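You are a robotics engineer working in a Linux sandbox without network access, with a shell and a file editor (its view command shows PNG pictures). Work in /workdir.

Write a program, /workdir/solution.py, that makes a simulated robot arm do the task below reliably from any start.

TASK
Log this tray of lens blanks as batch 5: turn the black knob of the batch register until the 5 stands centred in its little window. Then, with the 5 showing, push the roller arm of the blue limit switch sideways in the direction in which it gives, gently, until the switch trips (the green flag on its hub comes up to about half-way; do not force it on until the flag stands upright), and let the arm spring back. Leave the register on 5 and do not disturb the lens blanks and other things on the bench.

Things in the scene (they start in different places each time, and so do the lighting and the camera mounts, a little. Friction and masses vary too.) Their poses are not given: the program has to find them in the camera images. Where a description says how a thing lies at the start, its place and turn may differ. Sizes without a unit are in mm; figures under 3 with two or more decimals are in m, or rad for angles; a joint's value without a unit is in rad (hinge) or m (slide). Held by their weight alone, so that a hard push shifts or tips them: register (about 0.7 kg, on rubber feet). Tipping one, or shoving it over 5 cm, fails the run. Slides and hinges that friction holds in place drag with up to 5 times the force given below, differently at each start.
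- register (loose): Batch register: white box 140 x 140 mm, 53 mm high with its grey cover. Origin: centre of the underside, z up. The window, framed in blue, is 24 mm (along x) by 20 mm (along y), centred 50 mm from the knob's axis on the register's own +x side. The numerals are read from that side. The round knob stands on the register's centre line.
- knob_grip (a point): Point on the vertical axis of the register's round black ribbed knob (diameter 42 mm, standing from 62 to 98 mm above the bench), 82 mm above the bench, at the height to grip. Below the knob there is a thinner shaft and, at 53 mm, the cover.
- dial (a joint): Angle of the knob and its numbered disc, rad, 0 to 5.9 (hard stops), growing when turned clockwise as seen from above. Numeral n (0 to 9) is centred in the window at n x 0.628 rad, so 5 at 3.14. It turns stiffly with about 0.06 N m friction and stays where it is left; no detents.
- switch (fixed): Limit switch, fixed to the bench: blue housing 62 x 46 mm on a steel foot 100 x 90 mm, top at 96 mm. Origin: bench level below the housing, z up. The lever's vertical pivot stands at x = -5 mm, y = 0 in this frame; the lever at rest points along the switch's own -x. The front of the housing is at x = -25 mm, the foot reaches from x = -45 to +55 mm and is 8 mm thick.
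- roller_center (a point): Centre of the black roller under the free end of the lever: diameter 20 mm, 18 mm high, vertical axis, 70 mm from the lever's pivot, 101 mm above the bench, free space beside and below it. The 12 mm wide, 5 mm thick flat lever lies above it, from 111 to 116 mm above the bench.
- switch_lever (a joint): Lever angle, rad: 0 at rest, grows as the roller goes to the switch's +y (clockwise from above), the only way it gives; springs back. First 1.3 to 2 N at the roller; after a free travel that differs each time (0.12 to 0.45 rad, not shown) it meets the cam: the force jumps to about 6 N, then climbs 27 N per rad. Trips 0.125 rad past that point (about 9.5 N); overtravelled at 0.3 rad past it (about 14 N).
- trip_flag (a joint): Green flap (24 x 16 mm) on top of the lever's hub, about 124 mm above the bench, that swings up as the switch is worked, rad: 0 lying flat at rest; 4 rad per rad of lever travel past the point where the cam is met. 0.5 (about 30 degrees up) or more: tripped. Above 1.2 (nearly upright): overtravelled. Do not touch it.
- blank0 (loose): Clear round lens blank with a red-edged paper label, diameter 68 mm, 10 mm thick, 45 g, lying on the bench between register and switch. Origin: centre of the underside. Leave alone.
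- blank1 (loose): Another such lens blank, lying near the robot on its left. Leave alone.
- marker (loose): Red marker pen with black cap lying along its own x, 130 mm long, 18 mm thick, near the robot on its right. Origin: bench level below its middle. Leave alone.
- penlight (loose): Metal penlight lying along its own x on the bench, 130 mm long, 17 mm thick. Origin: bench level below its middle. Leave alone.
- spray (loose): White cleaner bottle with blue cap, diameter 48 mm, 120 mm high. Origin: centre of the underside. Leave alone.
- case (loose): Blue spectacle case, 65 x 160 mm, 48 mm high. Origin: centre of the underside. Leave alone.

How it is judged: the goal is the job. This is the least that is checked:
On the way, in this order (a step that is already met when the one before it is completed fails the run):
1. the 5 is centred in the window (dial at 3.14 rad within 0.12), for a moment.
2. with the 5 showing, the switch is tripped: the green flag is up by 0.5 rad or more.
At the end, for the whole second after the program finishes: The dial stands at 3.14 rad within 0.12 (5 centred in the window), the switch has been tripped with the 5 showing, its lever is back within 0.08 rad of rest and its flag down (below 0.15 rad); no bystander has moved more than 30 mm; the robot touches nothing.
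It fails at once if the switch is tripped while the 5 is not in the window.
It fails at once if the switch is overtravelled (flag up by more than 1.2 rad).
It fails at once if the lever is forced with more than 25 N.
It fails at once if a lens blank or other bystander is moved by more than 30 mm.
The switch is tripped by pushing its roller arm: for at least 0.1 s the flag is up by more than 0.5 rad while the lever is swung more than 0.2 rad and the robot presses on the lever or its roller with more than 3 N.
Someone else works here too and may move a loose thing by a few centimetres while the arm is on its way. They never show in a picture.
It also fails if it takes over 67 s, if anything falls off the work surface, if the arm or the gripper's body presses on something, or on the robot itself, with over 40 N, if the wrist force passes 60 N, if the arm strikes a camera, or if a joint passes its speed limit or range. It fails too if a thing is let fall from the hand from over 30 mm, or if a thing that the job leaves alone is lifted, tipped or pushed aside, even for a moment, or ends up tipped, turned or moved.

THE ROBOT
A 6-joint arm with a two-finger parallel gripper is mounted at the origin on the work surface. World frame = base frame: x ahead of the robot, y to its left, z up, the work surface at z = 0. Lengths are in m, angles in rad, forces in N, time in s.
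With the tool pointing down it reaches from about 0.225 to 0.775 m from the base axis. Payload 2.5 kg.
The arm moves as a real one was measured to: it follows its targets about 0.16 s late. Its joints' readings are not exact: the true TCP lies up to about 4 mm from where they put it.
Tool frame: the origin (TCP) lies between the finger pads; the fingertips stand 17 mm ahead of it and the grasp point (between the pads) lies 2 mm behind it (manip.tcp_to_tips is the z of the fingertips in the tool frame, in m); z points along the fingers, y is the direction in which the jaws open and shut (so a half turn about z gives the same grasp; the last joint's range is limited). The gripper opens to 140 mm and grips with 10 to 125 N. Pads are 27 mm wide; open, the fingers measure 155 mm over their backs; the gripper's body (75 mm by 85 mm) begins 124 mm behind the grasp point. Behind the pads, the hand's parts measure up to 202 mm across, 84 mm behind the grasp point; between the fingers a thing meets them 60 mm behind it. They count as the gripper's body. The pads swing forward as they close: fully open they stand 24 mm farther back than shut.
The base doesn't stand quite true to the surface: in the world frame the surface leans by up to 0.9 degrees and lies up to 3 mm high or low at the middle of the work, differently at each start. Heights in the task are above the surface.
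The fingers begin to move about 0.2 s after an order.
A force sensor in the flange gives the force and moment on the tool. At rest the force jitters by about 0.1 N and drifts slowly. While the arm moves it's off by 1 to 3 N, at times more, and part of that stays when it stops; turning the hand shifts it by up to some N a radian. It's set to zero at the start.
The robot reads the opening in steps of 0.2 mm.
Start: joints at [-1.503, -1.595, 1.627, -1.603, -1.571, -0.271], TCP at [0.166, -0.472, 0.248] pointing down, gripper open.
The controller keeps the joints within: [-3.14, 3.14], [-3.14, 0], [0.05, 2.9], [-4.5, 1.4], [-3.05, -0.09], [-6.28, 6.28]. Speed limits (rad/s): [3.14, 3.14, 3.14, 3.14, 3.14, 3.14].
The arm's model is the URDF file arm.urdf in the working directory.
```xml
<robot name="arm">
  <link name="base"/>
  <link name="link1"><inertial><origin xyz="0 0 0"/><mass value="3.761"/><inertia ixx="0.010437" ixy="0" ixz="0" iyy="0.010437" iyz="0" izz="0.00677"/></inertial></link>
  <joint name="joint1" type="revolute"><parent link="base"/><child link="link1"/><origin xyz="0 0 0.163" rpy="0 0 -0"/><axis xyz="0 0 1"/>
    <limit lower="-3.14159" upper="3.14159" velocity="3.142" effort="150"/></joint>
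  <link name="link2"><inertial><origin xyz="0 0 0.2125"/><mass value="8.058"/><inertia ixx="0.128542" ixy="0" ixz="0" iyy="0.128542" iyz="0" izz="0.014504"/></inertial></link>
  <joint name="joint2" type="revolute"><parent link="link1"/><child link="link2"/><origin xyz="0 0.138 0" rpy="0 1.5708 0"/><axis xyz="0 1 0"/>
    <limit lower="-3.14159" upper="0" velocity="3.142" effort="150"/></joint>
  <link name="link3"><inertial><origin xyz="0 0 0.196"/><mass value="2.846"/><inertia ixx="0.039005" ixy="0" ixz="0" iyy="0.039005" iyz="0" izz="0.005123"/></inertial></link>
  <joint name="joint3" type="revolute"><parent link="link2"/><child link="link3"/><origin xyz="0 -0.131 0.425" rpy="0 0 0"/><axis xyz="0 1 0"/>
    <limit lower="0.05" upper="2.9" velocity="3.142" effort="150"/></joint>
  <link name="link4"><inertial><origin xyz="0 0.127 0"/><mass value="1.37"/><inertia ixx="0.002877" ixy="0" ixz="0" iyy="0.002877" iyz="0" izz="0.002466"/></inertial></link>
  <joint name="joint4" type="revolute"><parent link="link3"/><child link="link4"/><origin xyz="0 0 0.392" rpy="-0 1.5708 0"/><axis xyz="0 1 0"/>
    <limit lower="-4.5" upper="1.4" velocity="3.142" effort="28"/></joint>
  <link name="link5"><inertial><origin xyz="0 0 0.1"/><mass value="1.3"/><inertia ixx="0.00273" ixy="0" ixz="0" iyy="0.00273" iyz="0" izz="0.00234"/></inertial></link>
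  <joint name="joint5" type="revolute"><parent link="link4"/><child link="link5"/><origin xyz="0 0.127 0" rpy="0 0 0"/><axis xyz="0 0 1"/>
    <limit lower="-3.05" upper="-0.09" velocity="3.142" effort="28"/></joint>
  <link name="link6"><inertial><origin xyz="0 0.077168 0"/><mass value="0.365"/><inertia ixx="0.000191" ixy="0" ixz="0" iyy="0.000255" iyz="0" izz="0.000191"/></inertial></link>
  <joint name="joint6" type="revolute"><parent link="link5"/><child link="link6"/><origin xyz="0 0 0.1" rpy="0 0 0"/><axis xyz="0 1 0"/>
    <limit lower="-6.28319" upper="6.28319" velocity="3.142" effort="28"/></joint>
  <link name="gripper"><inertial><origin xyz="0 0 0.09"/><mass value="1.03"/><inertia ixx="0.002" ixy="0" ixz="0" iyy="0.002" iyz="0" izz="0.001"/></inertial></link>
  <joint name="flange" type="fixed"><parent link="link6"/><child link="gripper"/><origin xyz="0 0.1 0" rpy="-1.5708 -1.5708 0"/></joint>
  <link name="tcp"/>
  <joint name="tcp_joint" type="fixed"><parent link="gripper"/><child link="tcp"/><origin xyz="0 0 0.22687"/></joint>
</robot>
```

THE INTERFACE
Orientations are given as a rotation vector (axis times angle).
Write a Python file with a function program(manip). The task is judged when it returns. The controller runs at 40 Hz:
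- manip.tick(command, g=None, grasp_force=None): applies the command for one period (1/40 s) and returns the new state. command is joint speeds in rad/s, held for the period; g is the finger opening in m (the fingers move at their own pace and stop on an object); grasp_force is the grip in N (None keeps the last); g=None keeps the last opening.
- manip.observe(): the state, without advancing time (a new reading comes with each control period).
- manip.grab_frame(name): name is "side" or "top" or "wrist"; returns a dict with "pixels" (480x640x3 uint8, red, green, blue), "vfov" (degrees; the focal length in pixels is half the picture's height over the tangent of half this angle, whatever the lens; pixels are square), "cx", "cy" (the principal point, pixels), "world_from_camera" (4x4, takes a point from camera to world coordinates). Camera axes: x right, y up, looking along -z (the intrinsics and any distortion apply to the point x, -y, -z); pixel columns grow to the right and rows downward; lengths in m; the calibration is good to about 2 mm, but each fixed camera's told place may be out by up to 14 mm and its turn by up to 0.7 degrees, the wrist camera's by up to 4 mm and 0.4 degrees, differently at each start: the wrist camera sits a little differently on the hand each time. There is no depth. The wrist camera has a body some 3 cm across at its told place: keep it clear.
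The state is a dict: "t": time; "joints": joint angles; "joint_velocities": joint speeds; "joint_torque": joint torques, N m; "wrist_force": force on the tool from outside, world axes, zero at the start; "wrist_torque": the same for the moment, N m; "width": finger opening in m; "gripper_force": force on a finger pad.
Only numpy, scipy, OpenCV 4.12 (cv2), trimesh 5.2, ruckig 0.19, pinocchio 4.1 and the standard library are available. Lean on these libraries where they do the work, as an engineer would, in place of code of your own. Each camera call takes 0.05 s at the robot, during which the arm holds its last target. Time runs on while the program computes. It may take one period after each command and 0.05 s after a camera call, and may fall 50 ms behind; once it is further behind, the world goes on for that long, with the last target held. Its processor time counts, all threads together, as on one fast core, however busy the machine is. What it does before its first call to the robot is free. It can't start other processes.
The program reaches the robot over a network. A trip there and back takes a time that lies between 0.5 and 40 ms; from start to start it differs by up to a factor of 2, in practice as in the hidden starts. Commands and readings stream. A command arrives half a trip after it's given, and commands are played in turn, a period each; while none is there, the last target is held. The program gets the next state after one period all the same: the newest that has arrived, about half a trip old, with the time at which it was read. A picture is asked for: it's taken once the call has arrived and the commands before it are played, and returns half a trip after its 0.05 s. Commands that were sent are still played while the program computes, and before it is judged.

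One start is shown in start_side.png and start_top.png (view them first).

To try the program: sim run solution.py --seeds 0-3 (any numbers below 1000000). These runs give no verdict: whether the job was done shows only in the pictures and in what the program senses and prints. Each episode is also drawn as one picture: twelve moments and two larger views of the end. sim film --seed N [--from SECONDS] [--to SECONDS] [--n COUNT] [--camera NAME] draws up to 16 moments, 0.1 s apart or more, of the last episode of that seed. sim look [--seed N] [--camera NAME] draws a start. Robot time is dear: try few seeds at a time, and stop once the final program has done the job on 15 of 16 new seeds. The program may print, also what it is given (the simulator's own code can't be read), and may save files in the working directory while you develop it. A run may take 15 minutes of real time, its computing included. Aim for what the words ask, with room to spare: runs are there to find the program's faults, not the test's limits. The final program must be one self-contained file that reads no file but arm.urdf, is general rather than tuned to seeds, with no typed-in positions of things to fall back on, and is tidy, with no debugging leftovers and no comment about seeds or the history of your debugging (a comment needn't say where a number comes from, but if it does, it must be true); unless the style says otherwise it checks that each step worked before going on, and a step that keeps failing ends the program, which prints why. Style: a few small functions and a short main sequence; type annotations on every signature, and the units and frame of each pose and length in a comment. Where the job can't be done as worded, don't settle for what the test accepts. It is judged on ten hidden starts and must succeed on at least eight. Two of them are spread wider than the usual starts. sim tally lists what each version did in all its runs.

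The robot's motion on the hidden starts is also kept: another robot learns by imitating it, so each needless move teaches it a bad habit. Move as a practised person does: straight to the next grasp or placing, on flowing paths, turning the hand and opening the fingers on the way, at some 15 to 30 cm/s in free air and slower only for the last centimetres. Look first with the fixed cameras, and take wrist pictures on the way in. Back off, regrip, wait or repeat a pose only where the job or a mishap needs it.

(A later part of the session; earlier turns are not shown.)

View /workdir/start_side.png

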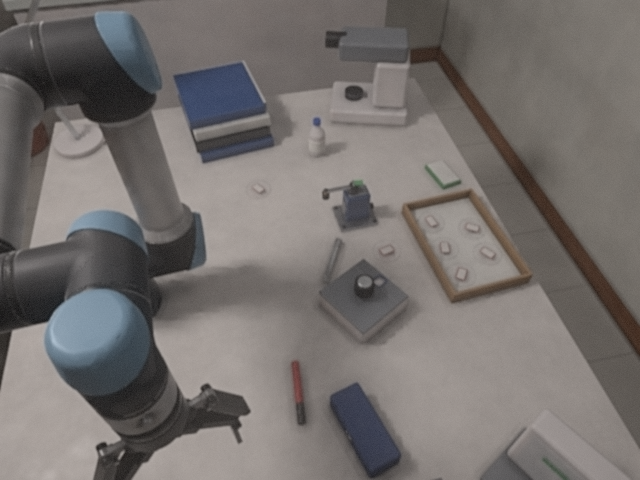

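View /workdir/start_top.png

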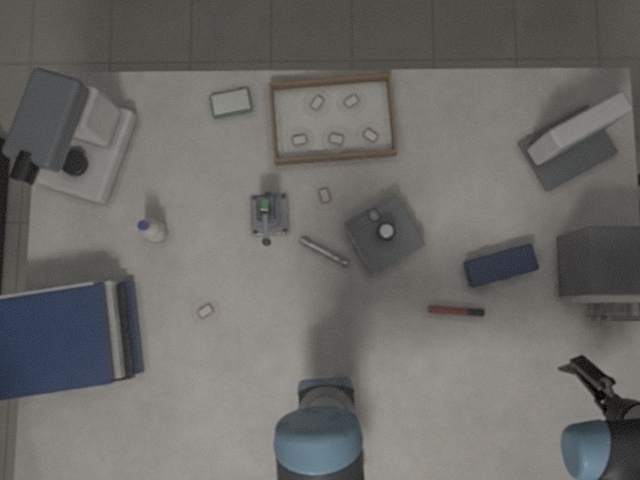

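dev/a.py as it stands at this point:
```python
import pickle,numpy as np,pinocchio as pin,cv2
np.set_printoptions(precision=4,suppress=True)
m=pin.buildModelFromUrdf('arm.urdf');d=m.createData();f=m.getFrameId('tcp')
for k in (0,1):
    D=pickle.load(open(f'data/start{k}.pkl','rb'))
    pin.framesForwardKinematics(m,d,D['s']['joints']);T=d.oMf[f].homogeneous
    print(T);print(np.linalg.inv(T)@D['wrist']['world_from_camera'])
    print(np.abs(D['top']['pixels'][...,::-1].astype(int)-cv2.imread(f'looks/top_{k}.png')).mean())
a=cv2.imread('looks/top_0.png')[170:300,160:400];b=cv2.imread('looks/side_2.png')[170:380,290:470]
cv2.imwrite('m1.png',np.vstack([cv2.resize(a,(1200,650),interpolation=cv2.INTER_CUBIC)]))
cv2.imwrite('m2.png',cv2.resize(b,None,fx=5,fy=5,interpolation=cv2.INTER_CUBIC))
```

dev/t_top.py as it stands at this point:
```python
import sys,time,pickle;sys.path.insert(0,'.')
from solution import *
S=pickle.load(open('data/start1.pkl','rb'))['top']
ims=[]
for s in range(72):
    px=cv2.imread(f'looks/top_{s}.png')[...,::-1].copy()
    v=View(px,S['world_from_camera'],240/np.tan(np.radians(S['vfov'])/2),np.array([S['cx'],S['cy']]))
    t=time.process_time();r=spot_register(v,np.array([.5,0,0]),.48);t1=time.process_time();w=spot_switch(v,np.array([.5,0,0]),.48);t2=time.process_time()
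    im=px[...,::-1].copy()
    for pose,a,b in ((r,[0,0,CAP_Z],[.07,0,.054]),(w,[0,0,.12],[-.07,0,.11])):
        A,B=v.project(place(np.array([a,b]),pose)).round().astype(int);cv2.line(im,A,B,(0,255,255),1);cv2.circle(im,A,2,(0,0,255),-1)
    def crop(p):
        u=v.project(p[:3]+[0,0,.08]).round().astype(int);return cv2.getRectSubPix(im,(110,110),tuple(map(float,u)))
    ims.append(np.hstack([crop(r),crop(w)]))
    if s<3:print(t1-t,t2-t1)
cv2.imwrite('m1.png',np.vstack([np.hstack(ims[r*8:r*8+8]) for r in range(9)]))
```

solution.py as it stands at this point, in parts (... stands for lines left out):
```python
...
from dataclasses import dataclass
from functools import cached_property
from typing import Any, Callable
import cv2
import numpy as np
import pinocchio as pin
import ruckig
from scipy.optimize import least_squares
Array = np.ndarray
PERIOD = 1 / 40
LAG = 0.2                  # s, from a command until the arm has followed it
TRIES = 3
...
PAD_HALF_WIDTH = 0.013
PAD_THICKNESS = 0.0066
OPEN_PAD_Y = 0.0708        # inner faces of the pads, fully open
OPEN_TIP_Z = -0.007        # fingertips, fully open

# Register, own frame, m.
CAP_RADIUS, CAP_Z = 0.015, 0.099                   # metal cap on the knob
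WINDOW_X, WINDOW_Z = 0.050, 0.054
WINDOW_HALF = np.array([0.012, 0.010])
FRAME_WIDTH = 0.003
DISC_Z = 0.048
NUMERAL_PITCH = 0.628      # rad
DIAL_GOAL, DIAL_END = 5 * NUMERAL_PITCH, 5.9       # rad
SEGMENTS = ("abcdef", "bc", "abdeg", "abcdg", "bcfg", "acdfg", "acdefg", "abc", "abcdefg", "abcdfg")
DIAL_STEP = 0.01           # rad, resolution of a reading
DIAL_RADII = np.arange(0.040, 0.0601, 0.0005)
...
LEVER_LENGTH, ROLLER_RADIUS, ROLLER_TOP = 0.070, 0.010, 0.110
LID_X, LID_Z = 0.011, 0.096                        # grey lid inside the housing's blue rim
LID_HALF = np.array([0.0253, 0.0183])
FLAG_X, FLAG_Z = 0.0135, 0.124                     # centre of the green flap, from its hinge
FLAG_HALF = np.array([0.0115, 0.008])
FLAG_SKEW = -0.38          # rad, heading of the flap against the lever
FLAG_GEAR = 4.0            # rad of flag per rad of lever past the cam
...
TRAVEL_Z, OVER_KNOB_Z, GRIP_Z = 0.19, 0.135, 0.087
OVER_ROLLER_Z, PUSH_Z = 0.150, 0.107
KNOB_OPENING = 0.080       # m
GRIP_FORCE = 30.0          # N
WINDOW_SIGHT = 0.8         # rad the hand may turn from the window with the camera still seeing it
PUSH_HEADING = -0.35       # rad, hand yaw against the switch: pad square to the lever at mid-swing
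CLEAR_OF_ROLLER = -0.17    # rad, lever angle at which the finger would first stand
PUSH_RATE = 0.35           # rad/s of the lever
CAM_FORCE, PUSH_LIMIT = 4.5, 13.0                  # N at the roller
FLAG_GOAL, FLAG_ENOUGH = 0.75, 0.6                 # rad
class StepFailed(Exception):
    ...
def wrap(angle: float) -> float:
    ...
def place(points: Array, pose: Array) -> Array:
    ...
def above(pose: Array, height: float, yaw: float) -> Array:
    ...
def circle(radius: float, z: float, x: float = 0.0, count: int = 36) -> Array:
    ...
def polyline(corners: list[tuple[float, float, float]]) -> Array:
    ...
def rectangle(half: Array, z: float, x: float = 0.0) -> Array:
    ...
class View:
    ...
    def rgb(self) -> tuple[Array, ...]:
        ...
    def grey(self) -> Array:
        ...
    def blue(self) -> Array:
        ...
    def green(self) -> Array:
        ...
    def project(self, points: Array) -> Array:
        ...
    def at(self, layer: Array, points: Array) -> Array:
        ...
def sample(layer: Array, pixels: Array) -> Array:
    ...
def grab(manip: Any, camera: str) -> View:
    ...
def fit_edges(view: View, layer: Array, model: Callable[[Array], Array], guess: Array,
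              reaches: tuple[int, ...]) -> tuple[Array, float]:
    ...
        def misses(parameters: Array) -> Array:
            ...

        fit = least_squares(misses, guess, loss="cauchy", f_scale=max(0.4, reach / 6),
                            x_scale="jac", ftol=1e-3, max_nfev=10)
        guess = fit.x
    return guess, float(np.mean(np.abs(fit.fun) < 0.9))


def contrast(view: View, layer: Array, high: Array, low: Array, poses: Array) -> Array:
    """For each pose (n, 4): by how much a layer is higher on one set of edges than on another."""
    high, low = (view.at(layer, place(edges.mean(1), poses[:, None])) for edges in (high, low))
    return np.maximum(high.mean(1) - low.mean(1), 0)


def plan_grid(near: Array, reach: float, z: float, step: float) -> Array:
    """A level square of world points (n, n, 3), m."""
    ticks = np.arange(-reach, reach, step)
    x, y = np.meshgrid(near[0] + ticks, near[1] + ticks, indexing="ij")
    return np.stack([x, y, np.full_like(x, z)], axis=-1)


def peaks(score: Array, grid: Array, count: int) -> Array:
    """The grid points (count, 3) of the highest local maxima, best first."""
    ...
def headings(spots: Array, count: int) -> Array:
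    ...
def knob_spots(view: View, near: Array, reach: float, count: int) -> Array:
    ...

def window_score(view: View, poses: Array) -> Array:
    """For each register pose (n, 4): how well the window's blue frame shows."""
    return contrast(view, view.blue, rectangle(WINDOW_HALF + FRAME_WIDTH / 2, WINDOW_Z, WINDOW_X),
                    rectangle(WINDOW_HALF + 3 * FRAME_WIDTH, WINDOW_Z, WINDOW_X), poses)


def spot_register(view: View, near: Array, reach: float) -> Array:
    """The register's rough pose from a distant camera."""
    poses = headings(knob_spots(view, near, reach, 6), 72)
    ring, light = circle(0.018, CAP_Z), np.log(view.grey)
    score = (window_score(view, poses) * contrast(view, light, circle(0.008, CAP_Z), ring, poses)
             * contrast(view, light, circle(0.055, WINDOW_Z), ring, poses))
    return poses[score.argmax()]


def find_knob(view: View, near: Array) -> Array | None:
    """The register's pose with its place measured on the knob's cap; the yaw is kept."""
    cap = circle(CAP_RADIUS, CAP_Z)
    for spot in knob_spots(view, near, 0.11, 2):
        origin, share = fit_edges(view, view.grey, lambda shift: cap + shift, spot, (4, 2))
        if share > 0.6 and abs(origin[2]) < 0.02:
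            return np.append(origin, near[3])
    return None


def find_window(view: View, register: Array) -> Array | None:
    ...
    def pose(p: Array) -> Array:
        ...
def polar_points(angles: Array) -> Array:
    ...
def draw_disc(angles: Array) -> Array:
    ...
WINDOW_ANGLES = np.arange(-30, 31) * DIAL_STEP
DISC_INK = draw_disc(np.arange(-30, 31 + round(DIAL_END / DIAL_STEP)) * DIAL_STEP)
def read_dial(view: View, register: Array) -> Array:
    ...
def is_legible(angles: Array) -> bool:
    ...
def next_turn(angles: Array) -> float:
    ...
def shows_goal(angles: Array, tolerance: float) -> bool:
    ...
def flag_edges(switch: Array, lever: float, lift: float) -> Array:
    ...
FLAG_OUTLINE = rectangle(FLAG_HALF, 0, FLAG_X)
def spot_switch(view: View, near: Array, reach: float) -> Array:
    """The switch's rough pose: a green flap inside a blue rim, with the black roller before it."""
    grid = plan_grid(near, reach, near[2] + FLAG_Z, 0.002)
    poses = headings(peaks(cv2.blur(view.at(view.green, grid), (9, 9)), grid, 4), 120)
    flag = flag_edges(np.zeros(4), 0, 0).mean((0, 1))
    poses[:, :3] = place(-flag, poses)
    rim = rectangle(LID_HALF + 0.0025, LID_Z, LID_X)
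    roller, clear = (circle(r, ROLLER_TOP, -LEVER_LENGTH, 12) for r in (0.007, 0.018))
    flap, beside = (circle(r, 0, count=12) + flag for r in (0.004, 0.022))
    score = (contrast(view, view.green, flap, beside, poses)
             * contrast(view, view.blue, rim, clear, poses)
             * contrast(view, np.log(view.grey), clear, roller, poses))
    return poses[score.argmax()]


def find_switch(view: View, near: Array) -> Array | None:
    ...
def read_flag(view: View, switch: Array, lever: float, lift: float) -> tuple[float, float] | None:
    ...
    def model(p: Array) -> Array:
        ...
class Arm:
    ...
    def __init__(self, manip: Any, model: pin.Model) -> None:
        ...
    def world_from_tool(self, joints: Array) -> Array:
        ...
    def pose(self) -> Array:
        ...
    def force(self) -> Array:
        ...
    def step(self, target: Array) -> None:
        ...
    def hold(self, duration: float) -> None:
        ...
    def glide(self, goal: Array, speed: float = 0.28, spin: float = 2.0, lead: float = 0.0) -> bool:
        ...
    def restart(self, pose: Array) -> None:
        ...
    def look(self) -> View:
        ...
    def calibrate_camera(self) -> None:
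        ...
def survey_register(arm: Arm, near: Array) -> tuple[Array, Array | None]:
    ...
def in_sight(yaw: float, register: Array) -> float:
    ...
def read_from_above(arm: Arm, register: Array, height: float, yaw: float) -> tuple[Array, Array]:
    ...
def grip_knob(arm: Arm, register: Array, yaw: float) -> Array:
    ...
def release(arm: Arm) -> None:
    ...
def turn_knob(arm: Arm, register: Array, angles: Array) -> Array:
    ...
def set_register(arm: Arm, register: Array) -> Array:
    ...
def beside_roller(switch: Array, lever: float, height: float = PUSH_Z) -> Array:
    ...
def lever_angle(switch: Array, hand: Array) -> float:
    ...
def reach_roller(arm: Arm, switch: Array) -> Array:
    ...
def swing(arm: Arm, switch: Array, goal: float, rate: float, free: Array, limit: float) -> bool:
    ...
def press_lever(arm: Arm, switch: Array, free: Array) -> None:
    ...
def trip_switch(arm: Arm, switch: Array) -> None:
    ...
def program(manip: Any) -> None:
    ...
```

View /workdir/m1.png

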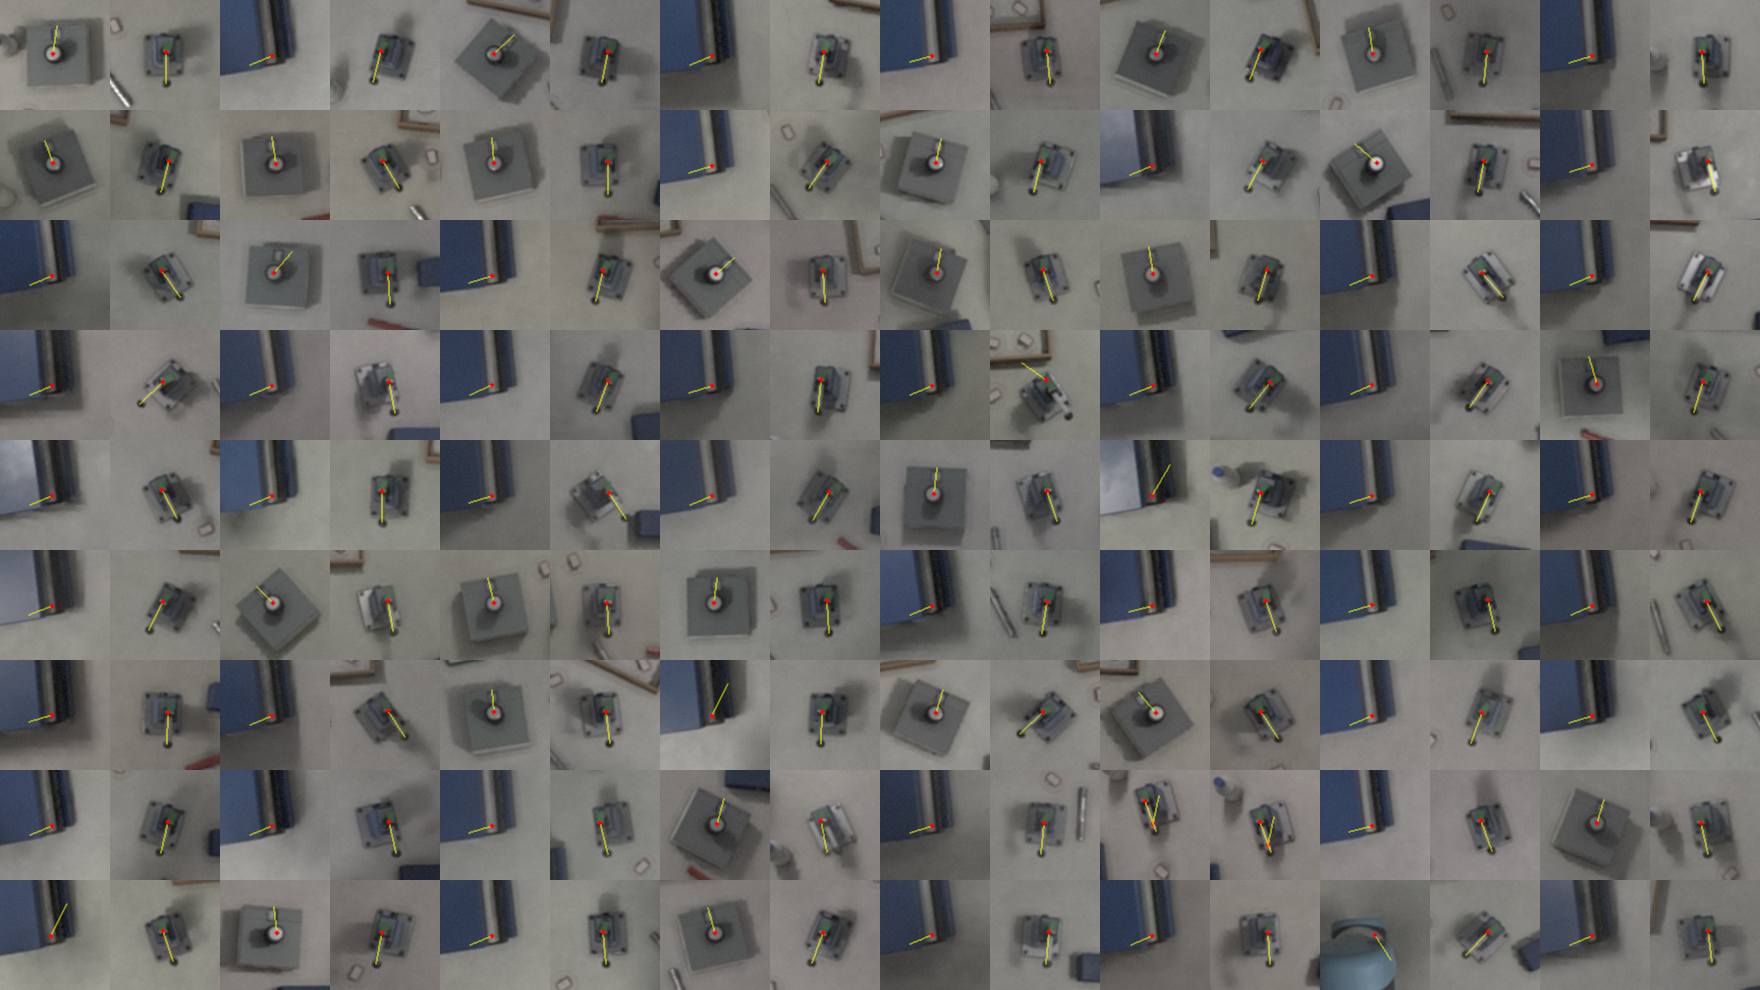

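```bash
cd /workdir; for s in $(seq 72 159); do p=$(sim look --seed $s --camera top | awk '{print $2}'); mv $p looks/top_$s.png; done
for s in 28 34; do p=$(sim look --seed $s --camera side | awk '{print $2}'); mv $p looks/side_$s.png; done
python -c "
import cv2,numpy as np
a=[cv2.resize(cv2.imread(f'looks/top_{s}.png')[130:300,170:500],None,fx=3,fy=3,interpolation=2) for s in (28,34)]
b=[cv2.resize(cv2.imread(f'looks/side_{s}.png')[110:450,230:530],(450,510),interpolation=2) for s in (28,34)]
cv2.imwrite('m1.png',np.hstack([np.vstack(a),np.vstack(b)]))"
```

View /workdir/m1.png

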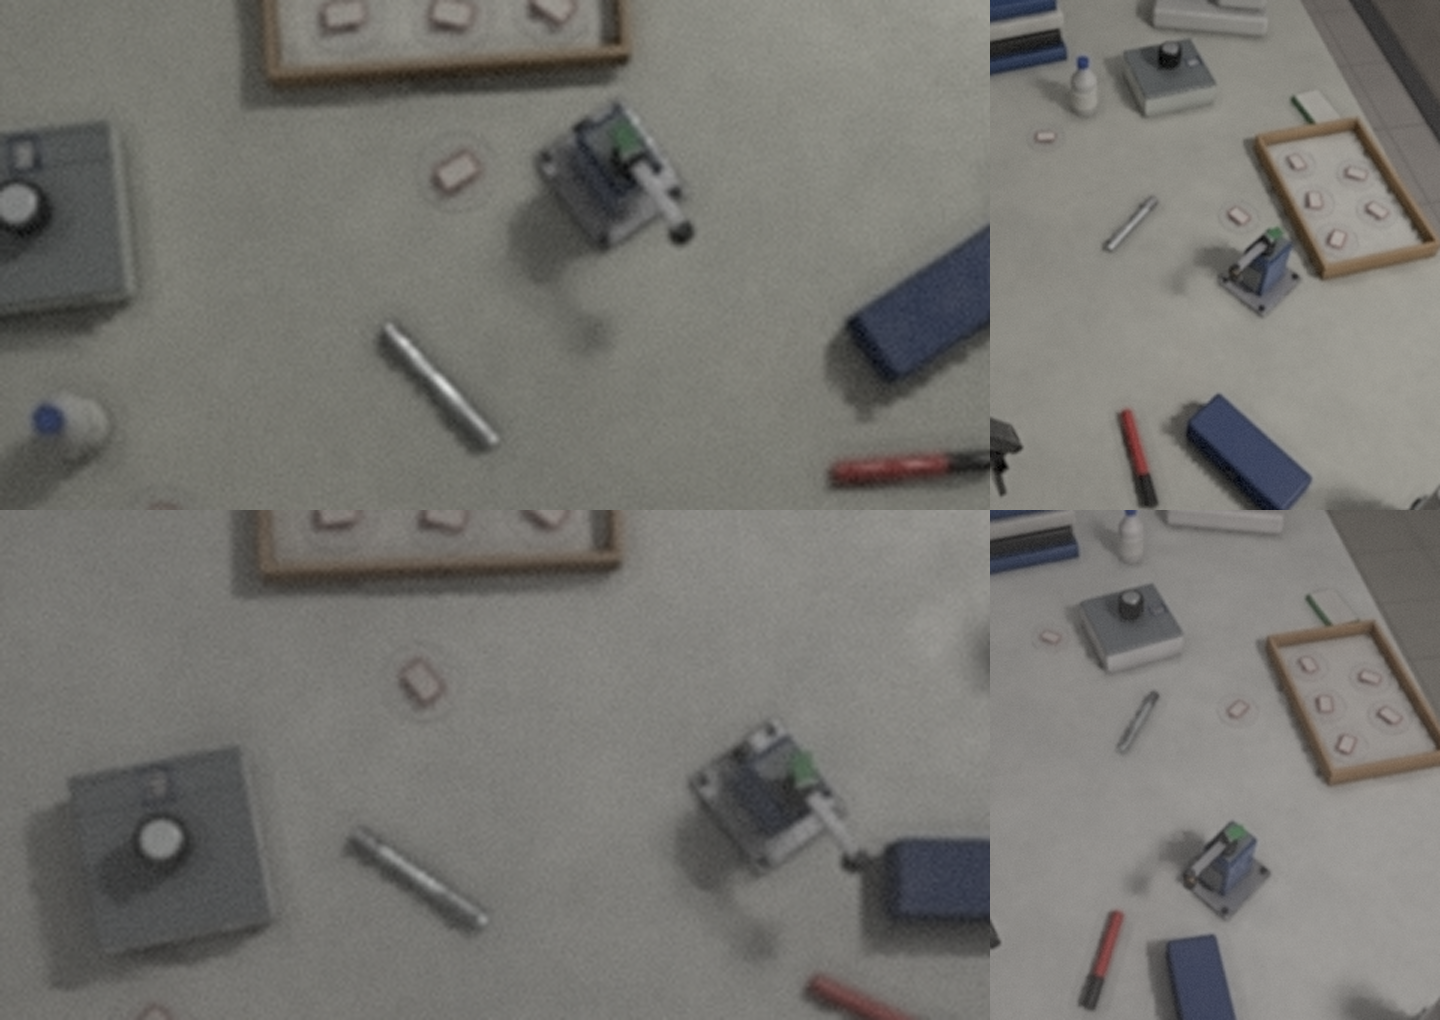

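```bash
cd /workdir; python - <<'E'
import re
s=open('solution.py').read()
a=s.index('def contrast');b=s.index('def plan_grid')
s=s[:a]+'''def contrast(view: View, layer: Array, high: Array, low: Array, poses: Array) -> Array:
    """For each pose (n, 4): by how much a layer is higher on one outline than on another like it.

    The weaker half of the outline counts, so that a match on one side only is worth little.
    """
    high, low = (view.at(layer, place(edges.mean(1), poses[:, None])) for edges in (high, low))
    return np.maximum(np.sort(high - low)[:, :high.shape[1] // 2].mean(1), 1e-3)


'''+s[b:]
a=s.index('def spot_register');b=s.index('def find_knob')
s=s[:a]+'''def spot_register(view: View, near: Array, reach: float) -> Array:
    """The register's rough pose from a distant camera: the knob first, then the square cover."""
    light, ring = np.log(view.grey), circle(0.019, CAP_Z)
    spots = knob_spots(view, near, reach, 8)
    poses = headings(spots, 1)
    score = (contrast(view, light, circle(0.008, CAP_Z), ring, poses)
             * contrast(view, light, circle(0.045, WINDOW_Z), ring, poses))
    poses = headings(spots[[score.argmax()]], 72)
    outside, inside = (view.at(light, place(rectangle(COVER_HALF + margin, WINDOW_Z).mean(1), poses[:, None]))
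                       for margin in (0.005, -0.005))
    sides = np.abs((outside - inside).reshape(len(poses), 4, -1).mean(2)).mean(1)
    return poses[(sides * window_score(view, poses)).argmax()]


'''+s[b:]
s=s.replace("WINDOW_X, WINDOW_Z =","COVER_HALF = np.array([0.070, 0.070])\nWINDOW_X, WINDOW_Z =")
s=s.replace("""    rim = rectangle(LID_HALF + 0.0025, LID_Z, LID_X)
    roller, clear = (circle(r, ROLLER_TOP, -LEVER_LENGTH, 12) for r in (0.007, 0.018))""","""    rim, around = (rectangle(LID_HALF + margin, LID_Z, LID_X) for margin in (0.0025, 0.04))
    roller, clear = (circle(r, ROLLER_TOP, -LEVER_LENGTH, 12) for r in (0.007, 0.018))""").replace("view.blue, rim, clear","view.blue, rim, around")
open('solution.py','w').write(s)
t=open('dev/t_top.py').read().replace('range(72)','range(160)').replace("cv2.imwrite('m1.png',np.vstack([np.hstack(ims[r*8:r*8+8]) for r in range(9)]))","cv2.imwrite('m1.png',np.vstack([np.hstack(ims[r*10:r*10+10]) for r in range(16)]))")
open('dev/t_top.py','w').write(t)
E
python dev/t_top.py
```

View /workdir/m1.png

```text
2.97944004 1.3362919309999999
2.2109435159999995 0.050468614000001466
0.41283888800000135 0.036439789999999306
```

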